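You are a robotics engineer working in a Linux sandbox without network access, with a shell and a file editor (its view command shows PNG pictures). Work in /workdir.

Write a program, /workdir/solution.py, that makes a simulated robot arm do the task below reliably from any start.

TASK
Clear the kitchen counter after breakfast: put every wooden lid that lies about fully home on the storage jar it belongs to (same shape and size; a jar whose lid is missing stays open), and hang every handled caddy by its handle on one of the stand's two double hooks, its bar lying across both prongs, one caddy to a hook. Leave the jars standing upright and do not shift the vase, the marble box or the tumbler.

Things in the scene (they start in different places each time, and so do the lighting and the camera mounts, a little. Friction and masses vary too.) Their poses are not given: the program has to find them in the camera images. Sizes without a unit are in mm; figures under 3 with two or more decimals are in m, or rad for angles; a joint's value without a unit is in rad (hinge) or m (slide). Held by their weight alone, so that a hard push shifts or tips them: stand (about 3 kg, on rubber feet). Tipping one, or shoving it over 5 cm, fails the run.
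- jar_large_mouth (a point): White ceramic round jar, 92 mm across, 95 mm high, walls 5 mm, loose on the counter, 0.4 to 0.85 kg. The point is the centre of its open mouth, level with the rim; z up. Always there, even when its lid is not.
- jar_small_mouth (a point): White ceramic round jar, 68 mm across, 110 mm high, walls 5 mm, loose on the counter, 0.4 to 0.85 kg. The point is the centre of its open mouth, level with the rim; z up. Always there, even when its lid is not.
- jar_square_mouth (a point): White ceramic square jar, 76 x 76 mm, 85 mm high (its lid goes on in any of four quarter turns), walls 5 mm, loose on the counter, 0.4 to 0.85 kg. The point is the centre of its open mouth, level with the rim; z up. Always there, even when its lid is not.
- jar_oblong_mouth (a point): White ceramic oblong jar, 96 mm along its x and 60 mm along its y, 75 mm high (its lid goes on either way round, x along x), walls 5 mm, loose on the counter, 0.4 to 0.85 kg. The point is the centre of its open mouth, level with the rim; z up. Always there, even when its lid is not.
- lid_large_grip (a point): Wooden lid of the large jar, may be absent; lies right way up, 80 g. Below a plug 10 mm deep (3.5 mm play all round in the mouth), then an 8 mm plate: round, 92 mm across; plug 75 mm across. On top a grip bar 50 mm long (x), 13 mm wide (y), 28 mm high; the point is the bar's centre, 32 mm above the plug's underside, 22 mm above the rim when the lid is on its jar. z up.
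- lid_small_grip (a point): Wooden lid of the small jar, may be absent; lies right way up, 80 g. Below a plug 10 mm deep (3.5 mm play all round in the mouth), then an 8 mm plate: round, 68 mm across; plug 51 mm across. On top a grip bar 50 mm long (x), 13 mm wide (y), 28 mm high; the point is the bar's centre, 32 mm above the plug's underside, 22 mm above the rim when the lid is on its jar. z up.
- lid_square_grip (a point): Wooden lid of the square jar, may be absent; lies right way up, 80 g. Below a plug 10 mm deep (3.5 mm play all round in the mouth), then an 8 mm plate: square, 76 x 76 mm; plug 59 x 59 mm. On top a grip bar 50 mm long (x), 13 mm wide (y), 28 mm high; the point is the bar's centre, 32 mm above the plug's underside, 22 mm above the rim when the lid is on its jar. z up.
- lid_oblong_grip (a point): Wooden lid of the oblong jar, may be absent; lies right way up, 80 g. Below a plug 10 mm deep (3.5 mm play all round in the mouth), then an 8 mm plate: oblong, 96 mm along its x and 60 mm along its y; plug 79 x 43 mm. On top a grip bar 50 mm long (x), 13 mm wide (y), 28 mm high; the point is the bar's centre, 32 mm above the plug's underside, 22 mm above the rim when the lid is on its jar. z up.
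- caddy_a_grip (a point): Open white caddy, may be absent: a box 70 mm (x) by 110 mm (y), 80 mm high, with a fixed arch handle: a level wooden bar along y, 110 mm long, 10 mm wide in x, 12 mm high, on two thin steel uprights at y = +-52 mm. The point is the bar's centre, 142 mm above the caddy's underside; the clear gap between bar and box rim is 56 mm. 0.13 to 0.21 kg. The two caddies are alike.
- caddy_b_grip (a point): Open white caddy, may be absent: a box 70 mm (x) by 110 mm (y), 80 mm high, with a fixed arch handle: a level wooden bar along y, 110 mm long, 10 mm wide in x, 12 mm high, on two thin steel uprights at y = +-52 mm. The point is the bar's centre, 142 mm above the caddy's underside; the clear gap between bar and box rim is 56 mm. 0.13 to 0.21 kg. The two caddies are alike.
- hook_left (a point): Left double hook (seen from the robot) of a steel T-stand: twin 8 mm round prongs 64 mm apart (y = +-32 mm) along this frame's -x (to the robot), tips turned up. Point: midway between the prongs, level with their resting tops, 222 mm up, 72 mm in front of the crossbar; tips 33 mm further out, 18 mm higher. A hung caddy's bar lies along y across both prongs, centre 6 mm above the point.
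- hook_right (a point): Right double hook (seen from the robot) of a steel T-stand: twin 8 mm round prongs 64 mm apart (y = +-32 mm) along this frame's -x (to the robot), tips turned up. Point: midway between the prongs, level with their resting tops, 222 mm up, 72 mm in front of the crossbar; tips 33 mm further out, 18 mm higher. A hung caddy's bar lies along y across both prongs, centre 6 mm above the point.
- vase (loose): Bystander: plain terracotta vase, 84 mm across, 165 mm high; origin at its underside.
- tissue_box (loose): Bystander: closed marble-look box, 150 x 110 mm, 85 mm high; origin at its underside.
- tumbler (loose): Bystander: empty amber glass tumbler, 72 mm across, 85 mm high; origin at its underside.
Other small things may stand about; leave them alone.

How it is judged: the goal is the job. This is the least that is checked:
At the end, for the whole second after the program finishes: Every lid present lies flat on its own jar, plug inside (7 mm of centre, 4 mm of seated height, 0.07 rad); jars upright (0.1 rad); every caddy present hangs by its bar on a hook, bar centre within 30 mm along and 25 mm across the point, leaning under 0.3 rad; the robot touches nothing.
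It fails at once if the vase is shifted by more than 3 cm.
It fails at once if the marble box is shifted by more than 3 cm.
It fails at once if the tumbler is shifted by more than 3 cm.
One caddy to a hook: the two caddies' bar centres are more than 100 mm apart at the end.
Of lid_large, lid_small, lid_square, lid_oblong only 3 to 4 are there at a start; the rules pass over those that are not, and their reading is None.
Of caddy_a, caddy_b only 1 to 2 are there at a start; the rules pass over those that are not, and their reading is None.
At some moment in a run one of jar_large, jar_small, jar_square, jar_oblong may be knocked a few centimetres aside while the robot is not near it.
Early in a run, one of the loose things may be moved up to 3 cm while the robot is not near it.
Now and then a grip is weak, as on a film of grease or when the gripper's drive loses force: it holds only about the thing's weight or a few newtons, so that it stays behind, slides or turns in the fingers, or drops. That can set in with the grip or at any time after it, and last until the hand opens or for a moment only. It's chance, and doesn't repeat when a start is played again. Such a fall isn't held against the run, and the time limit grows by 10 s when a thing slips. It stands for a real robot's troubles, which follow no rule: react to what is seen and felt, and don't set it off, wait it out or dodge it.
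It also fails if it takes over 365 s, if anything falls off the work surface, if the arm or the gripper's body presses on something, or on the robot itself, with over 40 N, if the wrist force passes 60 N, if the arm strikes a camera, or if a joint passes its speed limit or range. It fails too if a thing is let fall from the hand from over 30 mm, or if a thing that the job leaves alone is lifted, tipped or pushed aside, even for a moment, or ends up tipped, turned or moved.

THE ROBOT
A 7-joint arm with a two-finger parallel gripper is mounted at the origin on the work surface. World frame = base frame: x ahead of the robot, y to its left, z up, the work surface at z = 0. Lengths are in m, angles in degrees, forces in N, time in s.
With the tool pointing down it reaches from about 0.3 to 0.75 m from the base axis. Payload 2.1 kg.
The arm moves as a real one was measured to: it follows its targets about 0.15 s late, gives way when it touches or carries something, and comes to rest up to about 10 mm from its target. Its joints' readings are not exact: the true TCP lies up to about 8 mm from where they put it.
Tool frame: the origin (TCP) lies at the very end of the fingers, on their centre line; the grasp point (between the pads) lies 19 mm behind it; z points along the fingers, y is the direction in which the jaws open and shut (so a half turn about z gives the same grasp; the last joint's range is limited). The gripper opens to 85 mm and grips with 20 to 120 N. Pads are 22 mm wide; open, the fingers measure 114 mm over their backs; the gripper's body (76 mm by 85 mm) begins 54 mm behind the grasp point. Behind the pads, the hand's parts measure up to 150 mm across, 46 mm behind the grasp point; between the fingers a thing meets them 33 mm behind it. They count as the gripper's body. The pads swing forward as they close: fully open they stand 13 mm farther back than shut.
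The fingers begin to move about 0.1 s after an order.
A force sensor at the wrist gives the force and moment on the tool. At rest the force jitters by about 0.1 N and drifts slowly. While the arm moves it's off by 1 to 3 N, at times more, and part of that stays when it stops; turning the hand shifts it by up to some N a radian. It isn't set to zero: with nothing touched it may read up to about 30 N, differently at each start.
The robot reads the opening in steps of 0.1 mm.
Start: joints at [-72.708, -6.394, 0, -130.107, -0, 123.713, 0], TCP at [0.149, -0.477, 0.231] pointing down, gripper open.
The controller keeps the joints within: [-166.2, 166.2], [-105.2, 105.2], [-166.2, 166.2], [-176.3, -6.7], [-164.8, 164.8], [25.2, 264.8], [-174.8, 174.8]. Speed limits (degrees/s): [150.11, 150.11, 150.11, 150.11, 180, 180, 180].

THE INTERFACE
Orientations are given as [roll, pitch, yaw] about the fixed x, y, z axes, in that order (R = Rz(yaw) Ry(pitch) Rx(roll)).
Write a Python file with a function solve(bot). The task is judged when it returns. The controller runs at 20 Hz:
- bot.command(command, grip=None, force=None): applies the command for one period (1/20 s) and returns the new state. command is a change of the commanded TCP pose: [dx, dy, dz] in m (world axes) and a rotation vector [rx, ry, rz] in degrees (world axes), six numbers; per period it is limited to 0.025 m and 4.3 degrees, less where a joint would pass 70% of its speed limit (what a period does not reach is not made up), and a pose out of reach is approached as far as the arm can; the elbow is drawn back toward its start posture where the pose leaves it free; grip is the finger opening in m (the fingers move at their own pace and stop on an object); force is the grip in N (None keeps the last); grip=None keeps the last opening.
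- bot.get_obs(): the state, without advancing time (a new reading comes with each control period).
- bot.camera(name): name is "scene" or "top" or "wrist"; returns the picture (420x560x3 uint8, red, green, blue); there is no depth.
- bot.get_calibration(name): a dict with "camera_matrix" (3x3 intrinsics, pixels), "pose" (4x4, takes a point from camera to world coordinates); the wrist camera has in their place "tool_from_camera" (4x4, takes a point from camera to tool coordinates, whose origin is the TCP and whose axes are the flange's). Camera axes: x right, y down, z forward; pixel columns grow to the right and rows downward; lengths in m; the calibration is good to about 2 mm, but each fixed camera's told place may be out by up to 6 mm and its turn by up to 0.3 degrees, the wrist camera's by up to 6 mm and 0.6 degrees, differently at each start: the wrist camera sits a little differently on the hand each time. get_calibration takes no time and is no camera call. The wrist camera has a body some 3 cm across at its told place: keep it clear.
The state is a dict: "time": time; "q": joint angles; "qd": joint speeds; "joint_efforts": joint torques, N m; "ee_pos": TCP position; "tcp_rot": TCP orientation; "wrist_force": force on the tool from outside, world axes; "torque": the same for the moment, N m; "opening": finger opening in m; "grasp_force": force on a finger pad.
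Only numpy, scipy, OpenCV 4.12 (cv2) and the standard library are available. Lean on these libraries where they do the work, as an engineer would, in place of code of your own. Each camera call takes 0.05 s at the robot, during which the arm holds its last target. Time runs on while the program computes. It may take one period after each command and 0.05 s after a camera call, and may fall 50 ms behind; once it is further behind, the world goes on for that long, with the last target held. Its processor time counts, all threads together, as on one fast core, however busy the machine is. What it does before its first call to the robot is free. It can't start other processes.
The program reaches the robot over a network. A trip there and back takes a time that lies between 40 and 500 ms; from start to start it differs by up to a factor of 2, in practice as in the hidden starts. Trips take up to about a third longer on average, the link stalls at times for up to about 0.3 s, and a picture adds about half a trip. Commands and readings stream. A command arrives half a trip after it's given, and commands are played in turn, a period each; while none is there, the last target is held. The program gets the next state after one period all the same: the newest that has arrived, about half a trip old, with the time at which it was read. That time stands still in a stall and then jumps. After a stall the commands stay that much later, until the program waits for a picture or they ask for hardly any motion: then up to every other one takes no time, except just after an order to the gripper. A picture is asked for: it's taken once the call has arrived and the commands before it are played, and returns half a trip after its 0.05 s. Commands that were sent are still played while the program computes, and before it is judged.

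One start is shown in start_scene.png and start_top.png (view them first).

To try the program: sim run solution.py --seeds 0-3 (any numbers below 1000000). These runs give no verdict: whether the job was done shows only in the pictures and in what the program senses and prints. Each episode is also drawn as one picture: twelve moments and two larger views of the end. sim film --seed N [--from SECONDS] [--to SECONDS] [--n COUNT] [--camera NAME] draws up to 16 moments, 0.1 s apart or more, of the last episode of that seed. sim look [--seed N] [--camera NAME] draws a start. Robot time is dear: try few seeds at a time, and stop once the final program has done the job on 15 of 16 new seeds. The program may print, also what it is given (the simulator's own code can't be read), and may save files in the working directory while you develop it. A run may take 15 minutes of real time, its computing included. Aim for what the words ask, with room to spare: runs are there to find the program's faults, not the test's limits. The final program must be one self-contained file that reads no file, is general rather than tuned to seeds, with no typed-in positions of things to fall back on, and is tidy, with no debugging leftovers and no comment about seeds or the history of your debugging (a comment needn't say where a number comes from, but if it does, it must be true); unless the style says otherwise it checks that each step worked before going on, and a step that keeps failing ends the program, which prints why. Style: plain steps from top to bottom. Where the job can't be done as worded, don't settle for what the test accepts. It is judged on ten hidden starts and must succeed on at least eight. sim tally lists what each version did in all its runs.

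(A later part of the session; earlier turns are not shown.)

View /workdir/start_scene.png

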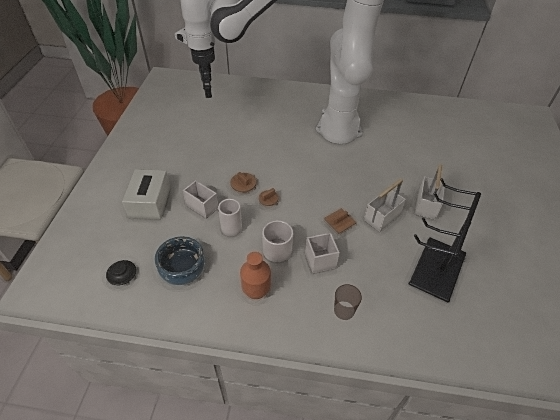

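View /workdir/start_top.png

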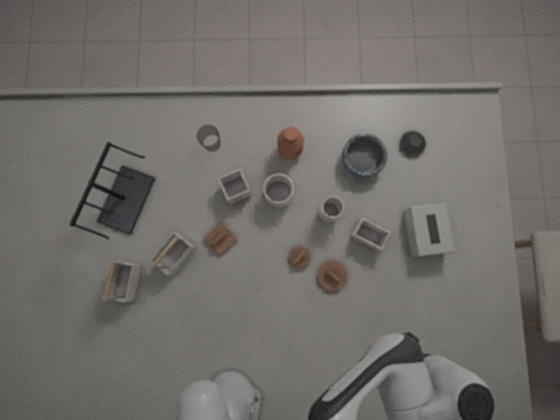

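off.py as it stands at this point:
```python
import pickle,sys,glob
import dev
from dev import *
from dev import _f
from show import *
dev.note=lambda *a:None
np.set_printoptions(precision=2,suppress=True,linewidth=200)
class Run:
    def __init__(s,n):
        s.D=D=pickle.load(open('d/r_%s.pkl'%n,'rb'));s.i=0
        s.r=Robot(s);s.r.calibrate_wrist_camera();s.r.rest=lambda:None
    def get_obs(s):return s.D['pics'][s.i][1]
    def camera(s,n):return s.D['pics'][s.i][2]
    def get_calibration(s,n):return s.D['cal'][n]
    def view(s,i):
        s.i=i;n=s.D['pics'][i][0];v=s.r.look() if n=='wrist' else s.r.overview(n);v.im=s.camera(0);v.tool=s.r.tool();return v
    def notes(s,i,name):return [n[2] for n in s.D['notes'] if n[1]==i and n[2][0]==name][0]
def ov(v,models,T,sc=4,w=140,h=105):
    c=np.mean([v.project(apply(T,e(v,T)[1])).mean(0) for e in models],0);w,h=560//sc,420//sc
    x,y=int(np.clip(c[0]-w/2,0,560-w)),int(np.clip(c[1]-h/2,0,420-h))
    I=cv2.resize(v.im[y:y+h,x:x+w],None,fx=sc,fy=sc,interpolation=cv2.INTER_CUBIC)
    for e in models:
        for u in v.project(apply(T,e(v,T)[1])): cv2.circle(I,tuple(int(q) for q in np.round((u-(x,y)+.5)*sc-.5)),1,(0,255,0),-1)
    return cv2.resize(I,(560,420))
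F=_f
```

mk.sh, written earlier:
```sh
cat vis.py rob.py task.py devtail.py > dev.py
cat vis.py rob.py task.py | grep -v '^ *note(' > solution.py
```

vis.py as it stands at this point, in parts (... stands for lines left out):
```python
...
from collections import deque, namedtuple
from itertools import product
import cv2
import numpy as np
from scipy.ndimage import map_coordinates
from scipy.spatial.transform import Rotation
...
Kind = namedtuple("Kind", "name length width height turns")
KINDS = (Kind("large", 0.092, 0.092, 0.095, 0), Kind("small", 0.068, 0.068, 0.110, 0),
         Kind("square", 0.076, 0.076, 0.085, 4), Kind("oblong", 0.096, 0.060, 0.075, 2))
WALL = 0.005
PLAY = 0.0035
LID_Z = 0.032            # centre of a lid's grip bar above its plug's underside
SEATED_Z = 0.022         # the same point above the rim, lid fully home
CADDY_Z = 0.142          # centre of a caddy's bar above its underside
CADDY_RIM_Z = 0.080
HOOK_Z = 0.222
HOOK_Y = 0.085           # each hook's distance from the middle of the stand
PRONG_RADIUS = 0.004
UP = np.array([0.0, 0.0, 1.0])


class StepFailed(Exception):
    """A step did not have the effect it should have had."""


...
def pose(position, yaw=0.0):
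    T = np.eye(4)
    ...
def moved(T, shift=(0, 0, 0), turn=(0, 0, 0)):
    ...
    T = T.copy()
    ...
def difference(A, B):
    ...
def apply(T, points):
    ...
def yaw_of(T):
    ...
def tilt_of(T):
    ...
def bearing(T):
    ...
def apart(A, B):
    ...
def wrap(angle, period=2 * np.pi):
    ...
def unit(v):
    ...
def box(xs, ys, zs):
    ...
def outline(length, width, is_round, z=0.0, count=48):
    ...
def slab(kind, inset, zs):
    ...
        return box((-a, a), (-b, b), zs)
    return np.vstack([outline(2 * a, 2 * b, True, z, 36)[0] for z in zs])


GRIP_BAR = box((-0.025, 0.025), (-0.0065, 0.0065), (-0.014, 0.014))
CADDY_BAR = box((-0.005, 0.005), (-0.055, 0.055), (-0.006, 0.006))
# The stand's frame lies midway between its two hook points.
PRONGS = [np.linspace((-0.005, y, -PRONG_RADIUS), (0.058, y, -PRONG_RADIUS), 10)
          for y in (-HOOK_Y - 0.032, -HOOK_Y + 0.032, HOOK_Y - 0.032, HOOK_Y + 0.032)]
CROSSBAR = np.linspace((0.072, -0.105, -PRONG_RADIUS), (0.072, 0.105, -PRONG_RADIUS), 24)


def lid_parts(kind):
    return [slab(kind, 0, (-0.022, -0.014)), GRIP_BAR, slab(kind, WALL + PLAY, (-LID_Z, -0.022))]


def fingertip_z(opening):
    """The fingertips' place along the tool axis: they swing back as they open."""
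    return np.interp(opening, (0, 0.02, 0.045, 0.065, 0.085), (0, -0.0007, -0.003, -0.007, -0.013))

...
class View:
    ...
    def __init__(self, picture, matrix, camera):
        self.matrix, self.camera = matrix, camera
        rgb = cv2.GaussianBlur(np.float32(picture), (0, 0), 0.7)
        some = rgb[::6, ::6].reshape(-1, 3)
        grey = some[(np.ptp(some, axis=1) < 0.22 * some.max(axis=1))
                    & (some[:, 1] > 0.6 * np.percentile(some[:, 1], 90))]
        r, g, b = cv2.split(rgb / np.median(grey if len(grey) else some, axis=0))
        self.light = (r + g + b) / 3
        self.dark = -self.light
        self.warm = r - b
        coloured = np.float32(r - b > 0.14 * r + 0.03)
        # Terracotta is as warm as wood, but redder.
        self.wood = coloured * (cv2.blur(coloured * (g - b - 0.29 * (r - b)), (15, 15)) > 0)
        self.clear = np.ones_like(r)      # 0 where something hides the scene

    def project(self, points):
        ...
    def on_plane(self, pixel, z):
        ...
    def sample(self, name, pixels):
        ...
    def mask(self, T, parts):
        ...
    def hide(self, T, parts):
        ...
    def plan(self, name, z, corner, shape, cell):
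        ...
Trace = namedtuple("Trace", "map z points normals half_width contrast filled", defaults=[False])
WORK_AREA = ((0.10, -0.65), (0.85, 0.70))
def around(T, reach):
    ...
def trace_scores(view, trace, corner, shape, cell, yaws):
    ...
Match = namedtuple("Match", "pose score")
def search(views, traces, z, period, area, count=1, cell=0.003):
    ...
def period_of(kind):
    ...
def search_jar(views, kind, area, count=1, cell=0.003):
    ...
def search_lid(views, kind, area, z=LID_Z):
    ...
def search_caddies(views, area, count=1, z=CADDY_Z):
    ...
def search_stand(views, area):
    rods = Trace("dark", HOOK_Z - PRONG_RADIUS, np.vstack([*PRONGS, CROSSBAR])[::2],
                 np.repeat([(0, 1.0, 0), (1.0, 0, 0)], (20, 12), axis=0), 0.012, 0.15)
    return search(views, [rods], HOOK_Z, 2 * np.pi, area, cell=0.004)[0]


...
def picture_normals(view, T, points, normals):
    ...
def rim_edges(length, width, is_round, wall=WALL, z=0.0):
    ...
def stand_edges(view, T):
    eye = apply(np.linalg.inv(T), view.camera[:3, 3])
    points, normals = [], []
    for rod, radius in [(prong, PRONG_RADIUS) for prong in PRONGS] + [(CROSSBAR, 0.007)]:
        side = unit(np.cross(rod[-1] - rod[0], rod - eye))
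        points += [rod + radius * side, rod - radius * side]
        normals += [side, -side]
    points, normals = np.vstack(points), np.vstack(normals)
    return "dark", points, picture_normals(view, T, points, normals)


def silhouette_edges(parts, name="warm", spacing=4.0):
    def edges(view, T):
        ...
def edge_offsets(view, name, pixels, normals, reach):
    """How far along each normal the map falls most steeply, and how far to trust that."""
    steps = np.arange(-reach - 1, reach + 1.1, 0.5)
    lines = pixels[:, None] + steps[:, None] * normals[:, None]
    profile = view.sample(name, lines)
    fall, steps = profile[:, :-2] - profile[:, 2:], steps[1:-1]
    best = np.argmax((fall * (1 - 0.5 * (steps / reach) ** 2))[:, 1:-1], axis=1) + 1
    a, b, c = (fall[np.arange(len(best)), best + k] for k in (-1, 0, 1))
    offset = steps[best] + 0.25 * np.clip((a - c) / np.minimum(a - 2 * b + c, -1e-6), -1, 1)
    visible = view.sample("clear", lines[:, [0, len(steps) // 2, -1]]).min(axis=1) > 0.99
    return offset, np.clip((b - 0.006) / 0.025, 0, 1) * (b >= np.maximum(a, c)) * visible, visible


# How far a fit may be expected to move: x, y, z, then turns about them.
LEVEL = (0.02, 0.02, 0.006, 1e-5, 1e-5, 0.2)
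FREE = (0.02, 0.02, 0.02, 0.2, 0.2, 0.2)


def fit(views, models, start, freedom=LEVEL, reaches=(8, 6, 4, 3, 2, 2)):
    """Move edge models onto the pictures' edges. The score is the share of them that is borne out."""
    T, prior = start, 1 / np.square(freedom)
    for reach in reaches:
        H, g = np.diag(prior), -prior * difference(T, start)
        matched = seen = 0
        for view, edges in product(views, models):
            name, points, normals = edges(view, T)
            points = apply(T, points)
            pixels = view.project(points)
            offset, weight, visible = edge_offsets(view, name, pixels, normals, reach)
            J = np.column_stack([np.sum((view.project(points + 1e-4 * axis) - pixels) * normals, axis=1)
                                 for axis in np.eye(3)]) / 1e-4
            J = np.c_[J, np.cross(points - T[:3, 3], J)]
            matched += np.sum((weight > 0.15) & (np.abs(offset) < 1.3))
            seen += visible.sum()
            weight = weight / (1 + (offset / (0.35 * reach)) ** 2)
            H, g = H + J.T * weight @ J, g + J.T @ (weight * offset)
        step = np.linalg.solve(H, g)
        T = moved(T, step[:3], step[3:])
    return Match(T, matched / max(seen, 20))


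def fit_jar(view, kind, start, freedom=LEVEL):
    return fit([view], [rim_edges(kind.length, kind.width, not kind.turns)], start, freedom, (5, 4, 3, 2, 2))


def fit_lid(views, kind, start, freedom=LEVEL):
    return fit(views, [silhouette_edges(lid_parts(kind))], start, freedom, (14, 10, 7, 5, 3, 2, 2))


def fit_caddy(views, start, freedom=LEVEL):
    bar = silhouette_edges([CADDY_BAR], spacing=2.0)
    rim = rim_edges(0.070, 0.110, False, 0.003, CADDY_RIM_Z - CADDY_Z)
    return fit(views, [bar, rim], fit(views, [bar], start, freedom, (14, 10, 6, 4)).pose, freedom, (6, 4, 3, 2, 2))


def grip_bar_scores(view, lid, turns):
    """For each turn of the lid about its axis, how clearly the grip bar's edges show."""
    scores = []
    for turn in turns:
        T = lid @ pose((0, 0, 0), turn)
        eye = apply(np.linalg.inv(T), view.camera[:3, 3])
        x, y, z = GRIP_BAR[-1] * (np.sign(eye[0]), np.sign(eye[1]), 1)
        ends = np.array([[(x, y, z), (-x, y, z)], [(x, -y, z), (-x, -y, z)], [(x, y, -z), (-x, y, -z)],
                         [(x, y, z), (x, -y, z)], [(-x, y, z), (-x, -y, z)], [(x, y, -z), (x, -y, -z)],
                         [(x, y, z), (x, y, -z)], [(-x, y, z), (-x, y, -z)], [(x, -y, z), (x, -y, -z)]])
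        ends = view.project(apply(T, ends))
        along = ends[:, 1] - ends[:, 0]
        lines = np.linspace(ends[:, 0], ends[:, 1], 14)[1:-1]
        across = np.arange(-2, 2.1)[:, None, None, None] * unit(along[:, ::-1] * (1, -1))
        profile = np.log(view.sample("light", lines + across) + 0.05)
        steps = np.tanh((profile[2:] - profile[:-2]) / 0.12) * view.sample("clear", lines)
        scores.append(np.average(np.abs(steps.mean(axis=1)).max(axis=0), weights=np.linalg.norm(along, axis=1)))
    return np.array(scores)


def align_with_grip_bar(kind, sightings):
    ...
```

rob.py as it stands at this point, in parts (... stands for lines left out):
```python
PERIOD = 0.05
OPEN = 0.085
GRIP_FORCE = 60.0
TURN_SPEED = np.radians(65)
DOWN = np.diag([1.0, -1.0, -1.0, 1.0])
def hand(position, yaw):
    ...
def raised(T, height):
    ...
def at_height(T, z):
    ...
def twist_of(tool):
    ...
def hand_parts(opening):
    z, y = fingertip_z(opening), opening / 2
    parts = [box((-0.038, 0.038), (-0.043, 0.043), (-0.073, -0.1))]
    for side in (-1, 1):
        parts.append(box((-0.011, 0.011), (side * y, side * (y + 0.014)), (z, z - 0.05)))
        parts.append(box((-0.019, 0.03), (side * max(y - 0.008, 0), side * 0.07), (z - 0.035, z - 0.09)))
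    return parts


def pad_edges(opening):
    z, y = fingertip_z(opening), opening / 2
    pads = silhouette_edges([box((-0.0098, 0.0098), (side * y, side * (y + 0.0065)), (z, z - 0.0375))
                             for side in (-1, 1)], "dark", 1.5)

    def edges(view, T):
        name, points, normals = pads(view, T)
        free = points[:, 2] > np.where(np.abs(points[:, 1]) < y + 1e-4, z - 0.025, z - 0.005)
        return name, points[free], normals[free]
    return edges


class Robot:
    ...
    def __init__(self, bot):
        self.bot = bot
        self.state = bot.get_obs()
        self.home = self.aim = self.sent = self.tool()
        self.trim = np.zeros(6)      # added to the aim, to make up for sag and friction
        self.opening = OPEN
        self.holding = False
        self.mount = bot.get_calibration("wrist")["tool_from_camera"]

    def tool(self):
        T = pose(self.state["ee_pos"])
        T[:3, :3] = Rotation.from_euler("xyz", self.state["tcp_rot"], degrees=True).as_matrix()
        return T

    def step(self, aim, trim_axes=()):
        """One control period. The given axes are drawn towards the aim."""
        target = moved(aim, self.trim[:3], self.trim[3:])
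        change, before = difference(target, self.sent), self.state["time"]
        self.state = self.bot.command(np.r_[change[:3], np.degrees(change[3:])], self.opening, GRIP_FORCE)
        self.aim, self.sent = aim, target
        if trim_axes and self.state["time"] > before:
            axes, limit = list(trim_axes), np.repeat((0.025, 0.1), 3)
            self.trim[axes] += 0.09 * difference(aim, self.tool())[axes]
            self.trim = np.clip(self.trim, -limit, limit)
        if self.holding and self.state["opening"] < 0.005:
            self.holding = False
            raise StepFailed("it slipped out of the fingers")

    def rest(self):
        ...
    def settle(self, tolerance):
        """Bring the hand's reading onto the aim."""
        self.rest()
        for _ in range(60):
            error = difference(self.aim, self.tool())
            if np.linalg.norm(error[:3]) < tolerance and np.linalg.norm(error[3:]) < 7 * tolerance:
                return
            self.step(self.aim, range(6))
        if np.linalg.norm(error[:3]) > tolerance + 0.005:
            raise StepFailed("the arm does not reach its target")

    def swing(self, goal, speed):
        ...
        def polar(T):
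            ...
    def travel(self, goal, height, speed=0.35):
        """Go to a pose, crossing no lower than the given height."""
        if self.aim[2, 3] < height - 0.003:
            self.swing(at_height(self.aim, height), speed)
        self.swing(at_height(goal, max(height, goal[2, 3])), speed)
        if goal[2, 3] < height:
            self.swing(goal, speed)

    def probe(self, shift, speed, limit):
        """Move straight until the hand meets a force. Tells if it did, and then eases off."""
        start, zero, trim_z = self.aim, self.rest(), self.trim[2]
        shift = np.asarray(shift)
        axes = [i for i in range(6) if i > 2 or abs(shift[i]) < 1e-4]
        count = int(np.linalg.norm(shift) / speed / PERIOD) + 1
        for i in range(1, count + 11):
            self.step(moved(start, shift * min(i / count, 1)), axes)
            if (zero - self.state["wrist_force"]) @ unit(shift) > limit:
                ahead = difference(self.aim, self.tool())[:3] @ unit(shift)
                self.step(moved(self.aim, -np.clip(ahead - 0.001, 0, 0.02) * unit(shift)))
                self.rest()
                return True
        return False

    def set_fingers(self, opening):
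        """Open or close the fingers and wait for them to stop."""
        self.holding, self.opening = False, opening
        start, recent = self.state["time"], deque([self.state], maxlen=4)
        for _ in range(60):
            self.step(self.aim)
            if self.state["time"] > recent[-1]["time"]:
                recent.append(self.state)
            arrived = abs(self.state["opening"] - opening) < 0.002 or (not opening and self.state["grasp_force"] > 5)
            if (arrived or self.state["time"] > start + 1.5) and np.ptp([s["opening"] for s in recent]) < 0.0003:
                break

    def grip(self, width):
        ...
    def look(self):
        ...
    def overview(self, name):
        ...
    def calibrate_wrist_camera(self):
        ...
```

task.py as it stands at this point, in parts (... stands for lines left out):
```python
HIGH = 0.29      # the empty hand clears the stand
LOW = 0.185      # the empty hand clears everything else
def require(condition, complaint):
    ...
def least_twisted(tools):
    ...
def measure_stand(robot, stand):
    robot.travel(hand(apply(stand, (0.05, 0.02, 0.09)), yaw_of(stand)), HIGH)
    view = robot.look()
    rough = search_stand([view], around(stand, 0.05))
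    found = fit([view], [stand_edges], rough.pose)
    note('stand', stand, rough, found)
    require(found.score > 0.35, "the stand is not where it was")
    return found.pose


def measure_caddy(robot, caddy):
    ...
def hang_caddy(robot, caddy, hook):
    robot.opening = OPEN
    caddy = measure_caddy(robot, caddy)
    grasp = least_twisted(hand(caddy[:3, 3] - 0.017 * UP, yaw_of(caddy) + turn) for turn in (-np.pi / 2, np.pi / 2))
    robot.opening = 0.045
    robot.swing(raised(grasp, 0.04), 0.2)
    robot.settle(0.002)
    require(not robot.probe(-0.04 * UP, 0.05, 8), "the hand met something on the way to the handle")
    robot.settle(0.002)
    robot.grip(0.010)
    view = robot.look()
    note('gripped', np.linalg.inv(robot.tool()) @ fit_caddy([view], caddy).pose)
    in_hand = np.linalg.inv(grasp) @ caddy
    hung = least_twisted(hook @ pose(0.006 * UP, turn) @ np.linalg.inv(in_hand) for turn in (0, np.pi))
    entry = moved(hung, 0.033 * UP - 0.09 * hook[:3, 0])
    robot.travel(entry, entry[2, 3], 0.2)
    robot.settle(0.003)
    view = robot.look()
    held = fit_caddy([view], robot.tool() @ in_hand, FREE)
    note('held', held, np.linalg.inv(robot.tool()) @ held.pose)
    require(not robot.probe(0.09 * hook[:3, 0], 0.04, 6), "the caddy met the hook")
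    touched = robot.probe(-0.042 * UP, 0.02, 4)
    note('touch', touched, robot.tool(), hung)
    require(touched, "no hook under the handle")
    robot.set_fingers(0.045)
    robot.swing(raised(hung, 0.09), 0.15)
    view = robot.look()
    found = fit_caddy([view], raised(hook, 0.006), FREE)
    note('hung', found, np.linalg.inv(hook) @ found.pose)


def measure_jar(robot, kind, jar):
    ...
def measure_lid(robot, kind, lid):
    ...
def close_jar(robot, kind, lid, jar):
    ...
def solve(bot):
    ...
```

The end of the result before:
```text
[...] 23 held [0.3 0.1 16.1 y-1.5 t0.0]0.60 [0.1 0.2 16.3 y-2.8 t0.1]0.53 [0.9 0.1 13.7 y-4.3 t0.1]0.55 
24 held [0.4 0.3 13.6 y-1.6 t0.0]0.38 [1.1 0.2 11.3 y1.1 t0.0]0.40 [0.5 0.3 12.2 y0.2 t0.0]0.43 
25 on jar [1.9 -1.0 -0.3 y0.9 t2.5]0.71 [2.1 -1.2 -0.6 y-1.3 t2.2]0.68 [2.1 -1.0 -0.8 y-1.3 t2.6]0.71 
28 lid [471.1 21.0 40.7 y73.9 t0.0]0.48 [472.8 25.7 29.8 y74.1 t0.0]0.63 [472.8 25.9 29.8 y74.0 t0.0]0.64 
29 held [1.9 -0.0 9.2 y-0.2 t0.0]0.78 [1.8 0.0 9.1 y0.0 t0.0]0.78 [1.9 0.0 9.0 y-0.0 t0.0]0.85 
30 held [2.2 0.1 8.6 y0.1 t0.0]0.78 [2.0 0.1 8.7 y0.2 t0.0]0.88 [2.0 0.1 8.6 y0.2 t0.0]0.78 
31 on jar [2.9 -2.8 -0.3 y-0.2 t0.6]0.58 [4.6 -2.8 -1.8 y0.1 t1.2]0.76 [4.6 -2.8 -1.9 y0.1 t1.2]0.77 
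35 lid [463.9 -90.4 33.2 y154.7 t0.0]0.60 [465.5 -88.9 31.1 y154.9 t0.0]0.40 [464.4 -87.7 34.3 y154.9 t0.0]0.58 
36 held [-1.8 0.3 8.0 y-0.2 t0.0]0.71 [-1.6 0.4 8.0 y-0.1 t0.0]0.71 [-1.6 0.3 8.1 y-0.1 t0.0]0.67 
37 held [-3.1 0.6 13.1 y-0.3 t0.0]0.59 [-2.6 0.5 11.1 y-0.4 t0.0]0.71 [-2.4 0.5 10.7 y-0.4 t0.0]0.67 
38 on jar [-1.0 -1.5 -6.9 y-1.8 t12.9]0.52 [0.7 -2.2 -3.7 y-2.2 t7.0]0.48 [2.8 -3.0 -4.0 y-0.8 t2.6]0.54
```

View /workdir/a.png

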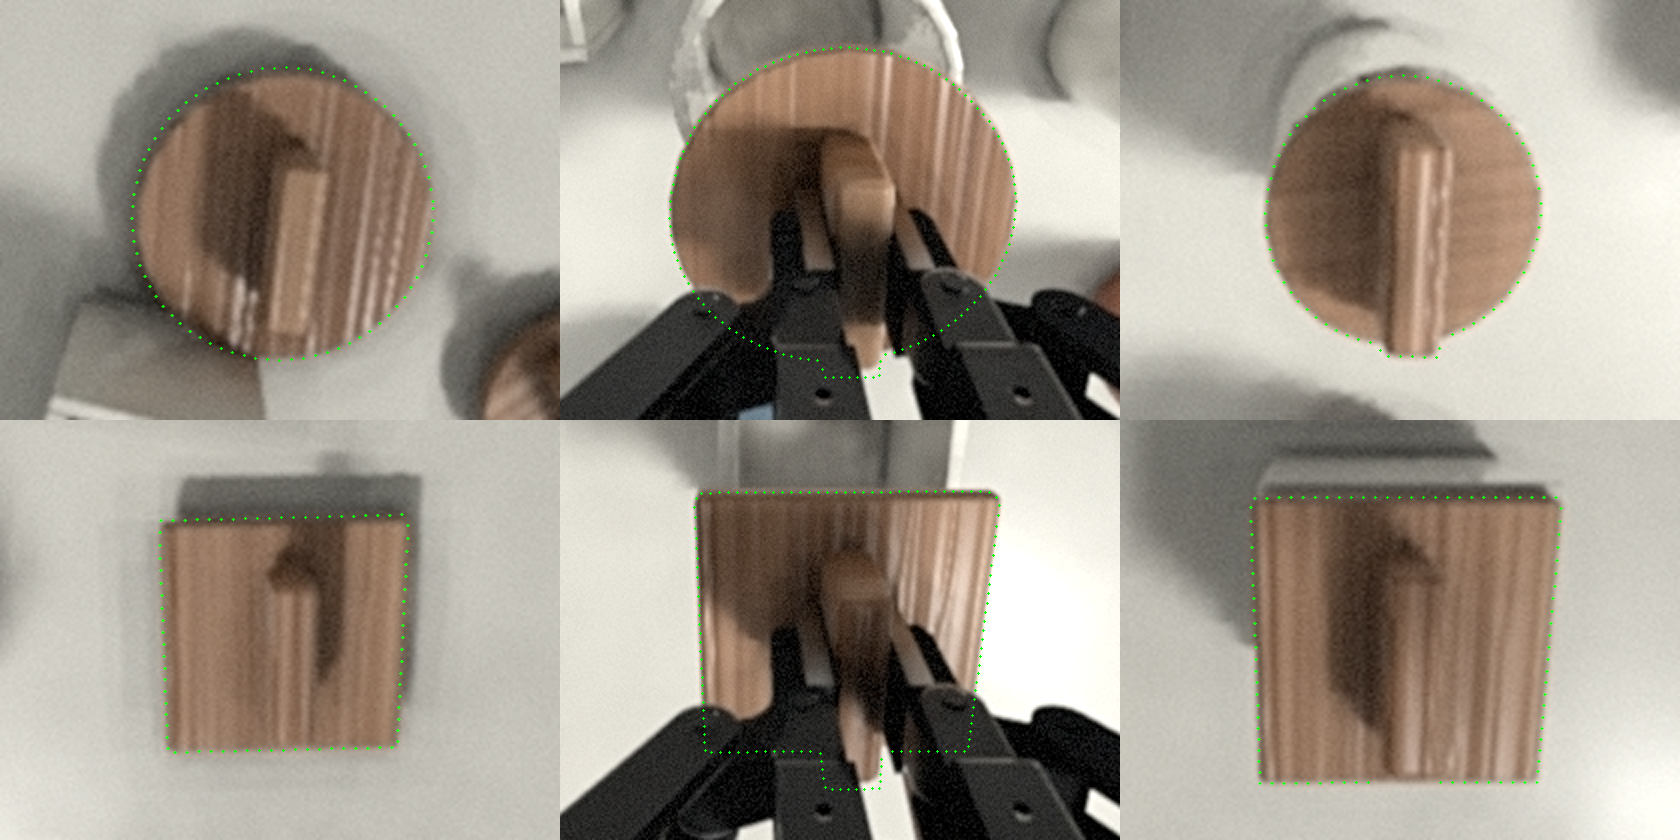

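```bash
cd /workdir; cat > ed.py <<'E'
class Ed:
    def __init__(s,f): s.f=f;s.s=open(f).read()
    def rep(s,a,b):
        assert s.s.count(a)==1,(s.s.count(a),a)
        s.s=s.s.replace(a,b);s.save()
    def span(s,a,b,new):
        i=s.s.index(a);j=s.s.index(b,i) if b else len(s.s);s.s=s.s[:i]+new+s.s[j:];s.save()
    def save(s): open(s.f,'w').write(s.s)
E
python3 - <<'E'
from ed import Ed
v=Ed('vis.py')
v.span("PRONGS = [","\n\ndef lid_parts",'''PRONG_BENDS = np.array([(-0.033, 0, 0.014), (-0.016, 0, -0.004), (0.016, 0, -0.004), (0.072, 0, 0.011)])
PRONG_PIECES = [np.linspace(a, b, count + 2)[1:-1] + (0, y, 0)
                for y in (-HOOK_Y - 0.032, -HOOK_Y + 0.032, HOOK_Y - 0.032, HOOK_Y + 0.032)
                for a, b, count in zip(PRONG_BENDS, PRONG_BENDS[1:], (2, 4, 6))]
CROSSBAR = np.linspace((0, -0.105, 0), (0, 0.105, 0), 24) + PRONG_BENDS[-1]
RODS = np.vstack([*PRONG_PIECES, CROSSBAR])
''')
v.rep("PRONG_RADIUS = 0.004\n","")
v.span('    rods = Trace("dark"','    return search(views, [rods]','''    rods = Trace("dark", HOOK_Z + 0.003, RODS[::2],
                 np.repeat([(0, 1.0, 0), (1.0, 0, 0)], (24, 12), axis=0), 0.012, 0.15)
''')
v.rep("[(prong, PRONG_RADIUS) for prong in PRONGS]","[(piece, 0.004) for piece in PRONG_PIECES]")
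v.rep("        self.warm = r - b\n","        self.warm = r - b\n        self.brown = 2 * self.warm - self.light\n")
v.rep("    profile = view.sample(name, lines)\n","    along = normals[:, None, ::-1] * (1.3, -1.3)\n    profile = sum(view.sample(name, lines + k * along) for k in (-1, 0, 1)) / 3\n")
v.rep("# How far a fit may be expected to move: x, y, z, then turns about them.","# How freely a fit may move along the thing's own x, y and z, and turn about them.")
v.rep("    T, prior = start, 1 / np.square(freedom)\n","    axes = np.kron(np.eye(2), start[:3, :3])\n    T, prior = start, axes / np.square(freedom) @ axes.T\n")
v.rep("np.diag(prior), -prior * difference(T, start)","prior, -prior @ difference(T, start)")
v.span("def fit_lid","def grip_bar_scores",'''def fit_lid(views, kind, start, freedom=LEVEL):
    """Colour finds the lid's outline from afar; with brightness added it is sharper."""
    parts = lid_parts(kind)
    rough = fit(views, [silhouette_edges(parts)], start, freedom, (16, 12, 9, 6))
    return fit(views, [silhouette_edges(parts, "brown")], rough.pose, freedom, (6, 5, 4, 3, 3))


def fit_caddy(views, start, freedom=LEVEL):
    bar = silhouette_edges([CADDY_BAR], spacing=2.0)
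    rim = rim_edges(0.070, 0.110, False, 0.003, CADDY_RIM_Z - CADDY_Z)
    return fit(views, [bar, rim], start, freedom, (12, 9, 7, 5, 4, 3, 2))


def best_of(matches):
    return max(matches, key=lambda match: match.score)


''')
v.s+='''

def overlap(views, kind, lid):
    """How well a lid's silhouette coincides with the wood in the pictures."""
    shares = []
    for view in views:
        inside = view.mask(lid, lid_parts(kind))
        near = (cv2.dilate(inside, np.ones((21, 21), np.uint8)) > 0) & (view.clear > 0)
        inside, wood = inside[near] > 0, view.wood[near] > 0
        shares.append(np.sum(inside & wood) / max(np.sum(inside | wood), 1))
    return np.mean(shares)


def fit_fallen_lid(views, kind, centre):
    """The pose of a lid that may lie at any slant, from views taken from several sides."""
    model = [silhouette_edges(lid_parts(kind), spacing=7.0)]
    matches = []
    for turn in Rotation.create_group("I").as_rotvec():
        lid = fit(views, model, moved(pose(centre), turn=turn), (0.03,) * 3 + (0.5,) * 3, (24, 18, 12, 8)).pose
        matches.append(Match(lid, overlap(views, kind, lid)))
    refined = []
    for lid, _ in sorted(matches, key=lambda match: -match.score)[:8]:
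        lid = fit_lid(views, kind, lid, FREE).pose
        lid = fit_lid(views, kind, align_with_grip_bar(kind, [(view, lid) for view in views]), FREE).pose
        bar = np.mean([grip_bar_scores(view, lid, [0]) for view in views]) if lid[2, 2] > 0 else 0.3
        refined.append(Match(lid, overlap(views, kind, lid) + 0.3 * (bar - 0.3)))
    return best_of(refined)
''';v.save()
r=Ed('rob.py')
r.rep("    z, y = fingertip_z(opening), opening / 2\n    pads =","    z, y = fingertip_z(opening) - 0.003, opening / 2\n    pads =")
r.span("        target = moved(aim, self.trim","        if self.holding and",'''        frame = np.kron(np.eye(2), pose((0, 0, 0), bearing(aim))[:3, :3])
        target = moved(aim, *np.split(frame @ self.trim, 2))
        change, before = difference(target, self.sent), self.state["time"]
        self.state = self.bot.command(np.r_[change[:3], np.degrees(change[3:])], self.opening, GRIP_FORCE)
        self.aim, self.sent = aim, target
        if correct and self.state["time"] > before:
            error, limit = difference(aim, self.tool()), np.repeat((0.025, 0.08), 3)
            error[:3] -= np.dot(error[:3], heading) * np.asarray(heading)
            self.trim = np.clip(self.trim + 0.065 * error @ frame, -limit, limit)
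''')
r.rep('''trim_axes=()):
        """One control period. The given axes are drawn towards the aim."""''','''correct=False, heading=(0, 0, 0)):
        """One control period. Correcting works off the hand's error, except its lag along the heading."""''')
r.rep("# added to the aim, to make up for sag and friction","# makes up for sag and friction; in axes that turn with the arm")
r.rep("self.step(self.aim, range(6))","self.step(self.aim, correct=True)")
r.span("    def probe","    def set_fingers",'''    def probe(self, shift, speed, limit):
        """Move straight until the hand meets a lasting force, and tell if it did. It stays in light touch."""
        zero, start, heading = self.rest(), self.aim, unit(shift)
        count = int(np.linalg.norm(shift) / speed / PERIOD) + 1
        for i in range(1, count + 11):
            self.step(moved(start, shift * min(i / count, 1)), i > 8, heading)
            if (zero - self.state["wrist_force"]) @ heading > limit:
                force = (zero - self.rest()) @ heading
                if force > limit:
                    self.step(moved(self.aim, -min((force - limit) / STIFFNESS, 0.015) * heading))
                    return True
        return False

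''')
E
cat > task.py <<'E'


# ----------------------------------------------------------------- the counter

HIGH = 0.28      # the fingertips clear the stand
LOW = 0.185      # a lid in the hand clears the closed jars


def require(condition, complaint):
    if not condition:
        raise StepFailed(complaint)


def relative(A, B):
    """Pose B in the frame A."""
    return np.linalg.inv(A) @ B


def hanging_pose(stand, side):
    return stand @ pose((0, side * HOOK_Y, 0.006))


class Counter:
    """What is known about the things, and what is left to do."""

    def __init__(self):
        self.stand = None
        self.caddy_count = 0
        self.caddies = []        # poses of those that do not hang yet
        self.hung = set()        # sides of the stand on which a caddy is known to hang well
        self.jars = {}           # kind: likely poses, the best first
        self.lids = {}           # kind: pose of a lid that is not on its jar yet
        self.spots = {}          # kind: where the lid lay at first
        self.fallen = set()      # kinds whose lid does not lie flat on the counter
        self.closed = set()

    def survey(self, robot):
        """Take the arm out of the way and look everything over with the fixed cameras."""
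        if apart(robot.aim, robot.home) > 0.01:
            robot.travel(at_height(robot.home, HIGH), HIGH, 0.45)
        views = [robot.overview("top"), robot.overview("scene")]
        self.find_stand_and_caddies(views)
        self.find_jars(views)
        self.find_lids(views)
        note('survey', self.hung, *self.caddies, *[x for k, l in self.lids.items() for x in (k.name, l)], [k.name for k in self.fallen])

    def find_stand_and_caddies(self, views):
        stand = search_stand(views, WORK_AREA if self.stand is None else around(self.stand, 0.07))
        require(stand.score > 0.35, "the stand is not to be seen")
        self.stand = stand.pose
        on_hooks = {side: search_caddies(views, around(hanging_pose(self.stand, side), 0.05), z=HOOK_Z + 0.006)[0]
                    for side in (-1, 1)}
        note('hooks', stand, *on_hooks.values())
        self.hung = {side for side in self.hung if on_hooks[side].score > 0.4}
        others = search_caddies(views, WORK_AREA, 2) + [m for side, m in on_hooks.items() if side not in self.hung]
        others.sort(key=lambda match: -match.score)
        seen = len(self.hung) + sum(match.score > 0.62 for match in others)
        self.caddy_count = min(max(self.caddy_count, seen), 2)
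        self.caddies = [match.pose for match in others[:self.caddy_count - len(self.hung)]]

    def find_jars(self, views):
        matches = [(kind, match) for kind in KINDS if kind not in self.closed
                   for match in search_jar(views, kind, WORK_AREA, 4)]
        taken = {kind: self.jars[kind][0] for kind in self.closed}
        for kind, match in sorted(matches, key=lambda item: -item[1].score):
            if kind not in taken and all(apart(match.pose, T) > 0.06 for T in [*taken.values(), *self.caddies]):
                taken[kind] = self.jars[kind][0] if kind in self.jars and match.score < 0.45 else match.pose
        for kind, best in taken.items():
            self.jars[kind] = [best] + [match.pose for k, match in matches if k == kind and within_reach(match.pose)
                                        and all(apart(match.pose, T) > 0.06 for T in taken.values())]

    def find_lids(self, views):
        matches = [(kind, search_lid(views, kind, WORK_AREA, z))
                   for kind in KINDS for z in (LID_Z, kind.height + SEATED_Z) if z == LID_Z or kind in self.spots]
        level = {}
        for kind, (lid, score) in sorted(matches, key=lambda item: -item[1].score):
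            from_above = search_lid(views[:1], kind, around(lid, 0.015), lid[2, 3])
            if score > .6: note('  lid?', kind.name, lid, score, from_above.score)
            if kind not in level and from_above.score > (0.6 if kind in self.closed else 0.8):
                level[kind] = from_above.pose
                for view in views:
                    view.hide(from_above.pose, lid_parts(kind))
        self.closed = {kind for kind in self.closed if kind in level and level[kind][2, 3] > LID_Z}
        self.lids = {kind: lid for kind, lid in level.items() if kind not in self.closed}
        self.fallen = {kind for kind, lid in self.lids.items() if lid[2, 3] > LID_Z}
        for kind in self.spots.keys() - level.keys():
            self.fallen.add(kind)
            self.lids[kind] = best_of(search_lid(views, kind, WORK_AREA, z) for z in np.arange(0.035, 0.16, 0.02)).pose
        self.spots = {**self.lids, **self.spots}


def within_reach(T):
    return 0.28 < np.hypot(*T[:2, 3]) < 0.76


def go_above(robot, counter, goal):
    """Take the empty hand to a pose, over the stand and caddies if they are near the way."""
    way = np.linspace(robot.aim, goal, 8)
    near_stand = min(apart(T, counter.stand) for T in way) < 0.28
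    robot.travel(goal, HIGH if near_stand and max(robot.aim[2, 3], goal[2, 3]) > 0.24 else min(LOW, goal[2, 3]))


def put_down(robot, grasp, height):
    """Set what the hand holds down on the counter, and let go."""
    robot.travel(raised(grasp, 0.04), height, 0.2)
    robot.probe(-0.06 * UP, 0.025, 5)
    robot.set_fingers(0.05)


# ----------------------------------------------------------------- the caddies

BAR_DEPTH = 0.018    # a caddy's bar behind the fingertips


def measure_stand(robot, stand):
    robot.travel(hand(apply(stand, (0.05, 0.02, 0.09)), yaw_of(stand)), HIGH, 0.45)
    view = robot.look()
    found = fit([view], [stand_edges], search_stand([view], around(stand, 0.05)).pose, reaches=(12, 9, 6, 4, 3, 2))
    note('stand', stand, found)
    require(found.score > 0.35, "the stand is not where it was")
    return found.pose


def caddy_grasps(caddy):
    """The two ways to hold the bar from above, the less twisted first."""
    return sorted((caddy @ hand(-BAR_DEPTH * UP, turn) for turn in (-np.pi / 2, np.pi / 2)),
                  key=lambda tool: abs(twist_of(tool)))


def measure_caddy(robot, caddy):
    z = caddy[2, 3]
    for _ in range(3):
        robot.travel(raised(caddy_grasps(pose((*caddy[:2, 3], z), yaw_of(caddy)))[0], 0.155), HIGH)
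        view = robot.look()
        rough = search_caddies([view], around(caddy, 0.05), z=z)[0]
        found, leaning = fit_caddy([view], rough.pose), fit_caddy([view], rough.pose, FREE)
        note('caddy', caddy, rough, found, leaning)
        if leaning.score > found.score + 0.12:
            found = leaning
        require(rough.score > 0.6 and found.score > 0.25, "no upright caddy where one was expected")
        if apart(found.pose, caddy) < 0.025:
            break
        caddy = found.pose
    return found.pose


def room_beside_stand(tool, stand):
    """The gap between the stand's rods and the half-open hand with its camera."""
    rods = apply(relative(tool, stand), RODS)
    boxes = (((0, 0, -0.025), (0.015, 0.036, 0.025)), ((0, 0, -0.08), (0.02, 0.068, 0.035)),
             ((0, 0, -0.17), (0.04, 0.045, 0.1)), ((-0.083, 0.021, -0.16), (0.02, 0.02, 0.035)))
    return min(np.linalg.norm(np.maximum(np.abs(rods - centre) - half, 0), axis=1).min() for centre, half in boxes)


def pick_caddy(robot, caddy, stand):
    """Grip the bar, with the hand leaning away from the stand if that is in the way."""
    upright = caddy_grasps(caddy)[0]
    leaning = (upright @ moved(pose(-BAR_DEPTH * UP), turn=(lean, 0, 0)) @ pose(BAR_DEPTH * UP)
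               for lean in np.radians((0, 12, -12, 24, -24, 36, -36)))
    grasp = next((tool for tool in leaning
                  if min(room_beside_stand(tool @ pose(-back * UP), stand) for back in (0, 0.04, 0.08)) > 0.009), None)
    require(grasp is not None, "the caddy stands under the hooks, out of the hand's reach")
    note('grasp', grasp, room_beside_stand(grasp, stand))
    robot.opening = 0.04
    robot.swing(grasp @ pose(-0.15 * UP), 0.25)
    robot.swing(grasp @ pose(-0.045 * UP), 0.2)
    robot.settle(0.003)
    require(not robot.probe(0.045 * grasp[:3, 2], 0.04, 7), "the hand met something on the way to the handle")
    robot.settle(0.003)
    robot.grip(0.010)
    if tilt_of(grasp @ DOWN) > 0.1:
        robot.swing(grasp @ pose(-0.06 * UP), 0.1)


def caddy_in_hand(robot):
    """The held caddy's pose in the tool frame: it may have slid or swung between the pads."""
    view = robot.look()
    starts = (robot.tool() @ DOWN @ moved(pose(depth * UP, np.pi / 2), turn=(0, swing, 0))
              for depth in (BAR_DEPTH, 0.010, 0.002) for swing in (0, -0.12, 0.12))
    found = best_of(fit_caddy([view], start, (0.0003, 0.01, 0.003, 0.05, 0.005, 0.005)) for start in starts)
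    note('held', found, relative(robot.tool() @ DOWN, found.pose))
    require(found.score > 0.25, "the caddy does not hang in the hand as it should")
    return relative(robot.tool(), found.pose)


def thread_onto_hook(robot, hanging):
    """Carry the caddy in over the prongs' tips and lower its bar onto the prongs."""
    over, out = 0.033 * UP, -0.11 * hanging[:3, 0]
    hung = caddy_grasps(hanging)[0]
    robot.travel(moved(hung, over + out), hung[2, 3] + over[2], 0.2)
    in_hand = caddy_in_hand(robot)
    hung = hung @ DOWN @ pose(BAR_DEPTH * UP, np.pi / 2) @ np.linalg.inv(in_hand)
    require(tilt_of(hung @ DOWN) < 0.25, "the caddy has turned in the fingers")
    robot.swing(moved(hung, over + out), 0.1)
    robot.settle(0.004)
    clear = not robot.probe(-out, 0.06, 6)
    resting = clear and robot.probe(-over - 0.014 * UP, 0.025, 4)
    note('touch', clear, resting, relative(hung @ DOWN, robot.tool() @ DOWN))
    if clear and not (resting and abs(robot.tool()[2, 3] - hung[2, 3]) < 0.008):
        in_hand = caddy_in_hand(robot)
        resting = abs((robot.tool() @ in_hand)[2, 3] - hanging[2, 3]) < 0.008
    if not resting:
        robot.swing(at_height(robot.aim, hung[2, 3] + over[2]), 0.05)
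        robot.swing(moved(hung, over + out), 0.06)
        raise StepFailed("the handle did not come to rest on the prongs")


def hangs_well(found, hanging):
    off = relative(hanging, found)
    return (np.all(np.abs(off[:3, 3]) < (0.018, 0.018, 0.01)) and tilt_of(off) < 0.2
            and abs(wrap(yaw_of(off), np.pi)) < 0.3)


def hang_caddy(robot, counter):
    """Hang the next caddy, working from right to left so that none is carried over the other."""
    if not counter.caddies:
        return
    robot.opening = OPEN
    counter.stand = measure_stand(robot, counter.stand)
    counter.caddies.sort(key=lambda T: (-T[2, 3], relative(counter.stand, T)[1, 3]))
    caddy = measure_caddy(robot, counter.caddies[0])
    free = [side for side in (-1, 1) if side not in counter.hung]
    on_hook = caddy[2, 3] > HOOK_Z - 0.03
    side = min(free, key=lambda s: s if len(counter.caddies) > 1 and not on_hook
               else apart(hanging_pose(counter.stand, s), caddy))
    hanging = hanging_pose(counter.stand, side)
    if not hangs_well(caddy, hanging):
        pick_caddy(robot, caddy, counter.stand)
        try:
            thread_onto_hook(robot, hanging)
        except StepFailed:
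            if robot.holding:
                spot = at_height(hanging @ pose((-0.15, 0, 0)), CADDY_Z) if on_hook else caddy
                put_down(robot, caddy_grasps(spot)[0], robot.aim[2, 3])
            raise
        robot.set_fingers(0.055)
        robot.swing(raised(robot.aim, 0.10), 0.12)
        found = fit_caddy([robot.look()], hanging, FREE)
        note('hung', found, relative(hanging, found.pose))
        require(found.score > 0.25 and hangs_well(found.pose, hanging), "the caddy does not hang as it should")
    counter.hung.add(side)
    counter.caddies.pop(0)


# -------------------------------------------------------------------- the lids

def jar_viewpoint(kind, jar):
    return hand((*jar[:2, 3], max(kind.height + 0.085, LOW)), yaw_of(jar)) @ pose((0.015, 0, 0))


def facing_out(kind, jar):
    """Of the jar's equivalent poses, the one whose x points most nearly away from the base."""
    turn = wrap(yaw_of(jar) - bearing(jar), period_of(kind)) if kind.turns else 0
    return pose(jar[:3, 3], bearing(jar) + turn)


def measure_jar(robot, counter, kind):
    robot.opening = OPEN
    for jar in counter.jars[kind]:
        for _ in range(3):
            go_above(robot, counter, jar_viewpoint(kind, facing_out(kind, jar)))
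            view = robot.look()
            rough = search_jar([view], kind, around(jar, 0.08), cell=0.002)[0]
            found = fit_jar(view, kind, rough.pose)
            note('jar', jar, rough, found)
            if found.score < 0.3:
                break
            if apart(found.pose, jar) < 0.025 and found.score > 0.45:
                counter.jars[kind] = [facing_out(kind, found.pose)]
                return counter.jars[kind][0]
            jar = found.pose
    raise StepFailed("the open jar is not to be seen")


def bar_facing_out(lid):
    return min((lid, lid @ pose((0, 0, 0), np.pi)), key=lambda T: abs(twist_of(T)))


def measure_lid(robot, counter, kind):
    """Look at a lid that lies flat: once as the hand comes, once turned to its grip bar."""
    lid, sightings = counter.lids[kind], []
    yaw = bearing(lid)
    for height in (LOW, 0.165):
        robot.travel(hand((*lid[:2, 3], height), yaw) @ pose((0.01, 0, 0)), height)
        view = robot.look()
        rough = search_lid([view], kind, around(lid, 0.05))
        require(rough.score > 0.65, "the lid does not lie where it did")
        sightings.append((view, fit_lid([view], kind, rough.pose).pose))
        found = fit_lid([view], kind, align_with_grip_bar(kind, sightings), (*LEVEL[:5], 0.2 if kind.turns else 1e-5))
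        note('lid', lid, rough, found)
        lid = bar_facing_out(found.pose) if height == LOW else pose(
            found.pose[:3, 3], yaw + wrap(yaw_of(found.pose) - yaw, np.pi))
        yaw = yaw_of(lid)
    return lid


def pick_lid(robot, lid):
    """Go down astride the grip bar until the fingertips touch the plate, and grip."""
    robot.opening = 0.036
    robot.swing(raised(lid, 0.03) @ DOWN, 0.2)
    robot.settle(0.003)
    touched = robot.probe(-0.066 * UP, 0.022, 4)
    note('plate', touched, relative(lid, robot.tool() @ DOWN))
    require(touched and robot.tool()[2, 3] < lid[2, 3] + 0.002, "the fingers did not get down to the lid's plate")
    robot.grip(0.013)


def lid_in_hand(robot, view, kind):
    """The held lid's pose in the tool frame: it may have slid or turned between the pads."""
    gripped = robot.tool() @ DOWN @ pose(0.0135 * UP)
    found = fit_lid([view], kind, gripped, (0.01, 0.0005, 0.0005, 1e-5, 1e-5, 0.003))
    slid = best_of(fit_lid([view], kind, gripped @ moved(pose(-slide * UP), turn=(0, turn, 0)),
                           (0.01, 0.0005, 0.005, 1e-5, 0.05, 0.003))
                   for slide in (0.003, 0.015) for turn in (-0.2, 0, 0.2))
    note('held', found, relative(robot.tool() @ DOWN, found.pose), Match(relative(robot.tool() @ DOWN, slid.pose), slid.score))
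    if slid.score > found.score + 0.12:
        found = slid
    require(found.score > 0.35 and tilt_of(relative(gripped, found.pose)) < 0.15, "the lid has turned in the fingers")
    return relative(robot.tool(), found.pose)


def seat_lid(robot, kind, jar):
    """Line the held lid up with the mouth, both in one picture, and press it home. Gives the jar's pose."""
    in_hand = DOWN @ pose(0.0135 * UP)
    for attempt, nudge in enumerate(((0, 0), (-0.0025, 0), (0.0025, 0), (0, 0.0025), (0, -0.0025))):
        hover = jar @ pose((0.018, 0, SEATED_Z + 0.04)) @ np.linalg.inv(in_hand)
        robot.travel(hover, hover[2, 3] if attempt else LOW, 0.25)
        view = robot.look()
        in_hand = lid_in_hand(robot, view, kind)
        view.hide(robot.tool() @ in_hand, lid_parts(kind))
        found = fit_jar(view, kind, jar, (0.01, 0.01, 0.0002, 1e-5, 1e-5, 0.05 if kind.turns else 1e-5))
        note('jar again', found, relative(jar, found.pose))
        require(found.score > 0.3, "the jar has moved")
        jar = found.pose
        seated = jar @ pose((*nudge, SEATED_Z)) @ np.linalg.inv(in_hand)
        robot.swing(raised(seated, 0.036), 0.06)
        touched = robot.probe(-0.056 * UP, 0.013, 5)
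        note('seat', touched, relative(seated @ DOWN, robot.tool() @ DOWN))
        if touched and robot.tool()[2, 3] - seated[2, 3] < 0.005:
            return jar
    raise StepFailed("the plug does not go into the mouth")


def fetch_fallen_lid(robot, counter, kind):
    """Pick a lid up from where and how it has fallen, and lay it flat where it lay at first."""
    lid, views = counter.lids[kind], []
    require(within_reach(lid), "the lid has fallen out of reach")
    robot.opening = OPEN
    for turn in (-1.2, 0, 1.2):
        go_above(robot, counter, hand((*lid[:2, 3], max(lid[2, 3] + 0.09, LOW)), bearing(lid) + turn))
        views.append(robot.look())
    found = fit_fallen_lid(views, kind, lid[:3, 3])
    note('fallen', lid, found)
    require(found.score > 0.55, "the fallen lid is not to be made out")
    require(tilt_of(found.pose) < 0.9, "the lid has fallen over, its grip bar is out of reach")
    grasp = bar_facing_out(found.pose) @ pose(-0.006 * UP) @ DOWN
    robot.opening = 0.04
    robot.travel(grasp @ pose(-0.045 * UP), robot.aim[2, 3], 0.2)
    robot.settle(0.003)
    robot.probe(0.045 * grasp[:3, 2], 0.02, 3)
    robot.grip(0.013)
    robot.swing(robot.aim @ pose(-0.015 * UP), 0.05)
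    spot = counter.spots[kind]
    put_down(robot, hand(spot[:3, 3] - 0.006 * UP, bearing(spot)), LOW + 0.02)
    counter.lids[kind] = spot
    counter.fallen.discard(kind)


def close_jar(robot, counter, kind):
    note(kind.name)
    for fallen in sorted(counter.fallen, key=lambda k: -counter.lids[k][2, 3]):
        fetch_fallen_lid(robot, counter, fallen)
    jar = measure_jar(robot, counter, kind)
    lid = measure_lid(robot, counter, kind)
    pick_lid(robot, lid)
    try:
        jar = seat_lid(robot, kind, jar)
    except StepFailed:
        if robot.holding:
            put_down(robot, raised(lid, -0.01) @ DOWN, LOW)
        raise
    robot.set_fingers(0.055)
    robot.swing(raised(robot.aim, 0.045), 0.1)
    robot.opening = OPEN
    robot.swing(jar_viewpoint(kind, jar), 0.2)
    found = fit_lid([robot.look()], kind, raised(jar, SEATED_Z), (0.02, 0.02, 0.006, 0.02, 0.02, 0.05))
    off = relative(raised(jar, SEATED_Z), found.pose)
    note('on jar', found, off)
    require(found.score > 0.35 and np.hypot(*off[:2, 3]) < 0.008 and off[2, 3] < 0.004 and tilt_of(off) < 0.1,
            "the lid does not lie flat on its jar")
    counter.closed.add(kind)


# --------------------------------------------------------------------- the job

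def persist(robot, counter, name, step, *args):
    """Do a step. If it fails, let go, look everything over and try again."""
    for _ in range(4):
        try:
            return step(robot, counter, *args)
        except StepFailed as failure:
            reason = f"{name}: {failure}"
            print(f"{robot.state['time']:.0f} s, {reason}")
            note('FAIL', reason, robot.tool())
        robot.set_fingers(max(robot.opening, 0.036))
        counter.survey(robot)
    raise StepFailed(reason)


def solve(bot):
    robot, counter = Robot(bot), Counter()
    try:
        robot.calibrate_wrist_camera()
        counter.survey(robot)
        for _ in range(3):
            while counter.caddies:
                persist(robot, counter, "hanging a caddy", hang_caddy)
            for kind in sorted(counter.lids, key=lambda k: -bearing(counter.jars[k][0])):
                persist(robot, counter, f"closing the {kind.name} jar", close_jar, kind)
            counter.survey(robot)
            if not counter.caddies and not counter.lids:
                print(f"Done: {len(counter.closed)} lids on their jars, {len(counter.hung)} caddies hung.")
                return
        raise StepFailed("things still lie about after three rounds")
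    except StepFailed as failure:
        print(f"Giving up: {failure}")
E
sh mk.sh; cat > t8.py <<'E'
from off import *
import time
dev.note=lambda *a:print(*map(F,a))
R=Run(36252)
v=R.view(5);print(F(fit([v],[stand_edges],search_stand([v],around(R.notes(5,'stand')[1],.05)).pose,reaches=(12,9,6,4,3,2))))
for i in (7,8,11,12): R.i=i;t=time.time();caddy_in_hand(R.r);print(time.time()-t)
for i,k in ((17,0),(18,0),(23,1),(24,1),(29,2),(30,2),(36,3),(37,3)): t=time.time();lid_in_hand(R.r,R.view(i),KINDS[k]);print(time.time()-t)
for i,k in ((19,0),(25,1),(31,2),(38,3)):
    S=raised(R.notes(i-1,'jar again')[1][0],SEATED_Z);r=fit_lid([R.view(i)],KINDS[k],S,(0.02, 0.02, 0.006, 0.02, 0.02, 0.05));print(F(relative(S,r.pose)),r.score)
t=time.time();print(F(fit_fallen_lid([R.view(21),R.view(22),R.view(15)],KINDS[1],(.41,-.21,.045))),time.time()-t)
dev.note=lambda *a:None
for f in sorted(glob.glob('d/p*.pkl')):
    D=pickle.load(open(f,'rb'));V=[View(np.mean(D[n][1],axis=0),D[n][0]['camera_matrix'],D[n][0]['pose']) for n in ('top','scene')]
    t=time.time();c=Counter();c.find_stand_and_caddies(V);c.find_jars(V);c.find_lids(V)
    print(len(c.caddies),[round(T[2,3],2).item() for T in c.caddies],[k.name for k in c.lids],[round(np.degrees(bearing(c.jars[k][0]))) for k in KINDS],'%.1f'%(time.time()-t),[round(room_beside_stand(caddy_grasps(T)[0],c.stand)*1e3) for T in c.caddies])
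E
python3 t8.py
```

```text
pads [0.2 -1.0 -0.4 y-0.1 t0.0]~0.77
[561.2 302.8 230.1 y55.3 t0.0]~0.53
held [425.2 186.8 140.8 y37.4 t0.8]~0.48 [-2.3 1.1 13.2 y89.8 t0.9]
0.17188215255737305
held [583.6 186.5 265.7 y55.9 t1.0]~0.46 [-1.5 0.9 13.6 y89.9 t1.1]
0.23799586296081543
held [360.7 323.5 140.0 y83.4 t1.4]~0.53 [-1.0 0.9 9.3 y89.7 t1.3]
0.21333098411560059
held [441.1 283.5 264.4 y55.3 t1.6]~0.51 [-1.3 0.6 11.6 y90.0 t1.3]
0.19017577171325684
held [361.9 -327.8 48.7 y-2.8 t1.5]~0.76 [1.9 0.6 13.9 y-0.0 t0.0] [3.4 0.5 12.3 y-0.0 t7.3]~0.78
0.16994714736938477
held [566.0 -311.6 153.3 y-29.0 t1.4]~0.83 [1.8 0.1 13.2 y0.0 t0.0] [3.2 0.2 11.6 y-0.0 t6.4]~0.82
0.19446611404418945
held [432.7 -222.3 50.6 y30.9 t1.5]~0.63 [1.9 0.4 13.4 y0.0 t0.0] [3.2 0.3 13.4 y0.0 t8.2]~0.86
0.2046358585357666
held [646.8 -174.9 170.7 y-15.1 t1.2]~0.43 [1.2 0.3 13.5 y-0.0 t0.0] [3.7 0.4 10.9 y0.0 t10.1]~0.66
Traceback (most recent call last):
  File "/workdir/t8.py", line 7, in <module>
    for i,k in ((17,0),(18,0),(23,1),(24,1),(29,2),(30,2),(36,3),(37,3)): t=time.time();lid_in_hand(R.r,R.view(i),KINDS[k]);print(time.time()-t)
                                                                                        ~~~~~~~~~~~^^^^^^^^^^^^^^^^^^^^^^^^
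  File "/workdir/dev.py", line 938, in lid_in_hand
    require(found.score > 0.35 and tilt_of(relative(gripped, found.pose)) < 0.15, "the lid has turned in the fingers")
    ~~~~~~~^^^^^^^^^^^^^^^^^^^^^^^^^^^^^^^^^^^^^^^^^^^^^^^^^^^^^^^^^^^^^^^^^^^^^^^^^^^^^^^^^^^^^^^^^^^^^^^^^^^^^^^^^^^
  File "/workdir/dev.py", line 631, in require
    raise StepFailed(complaint)
dev.StepFailed: the lid has turned in the fingers
```

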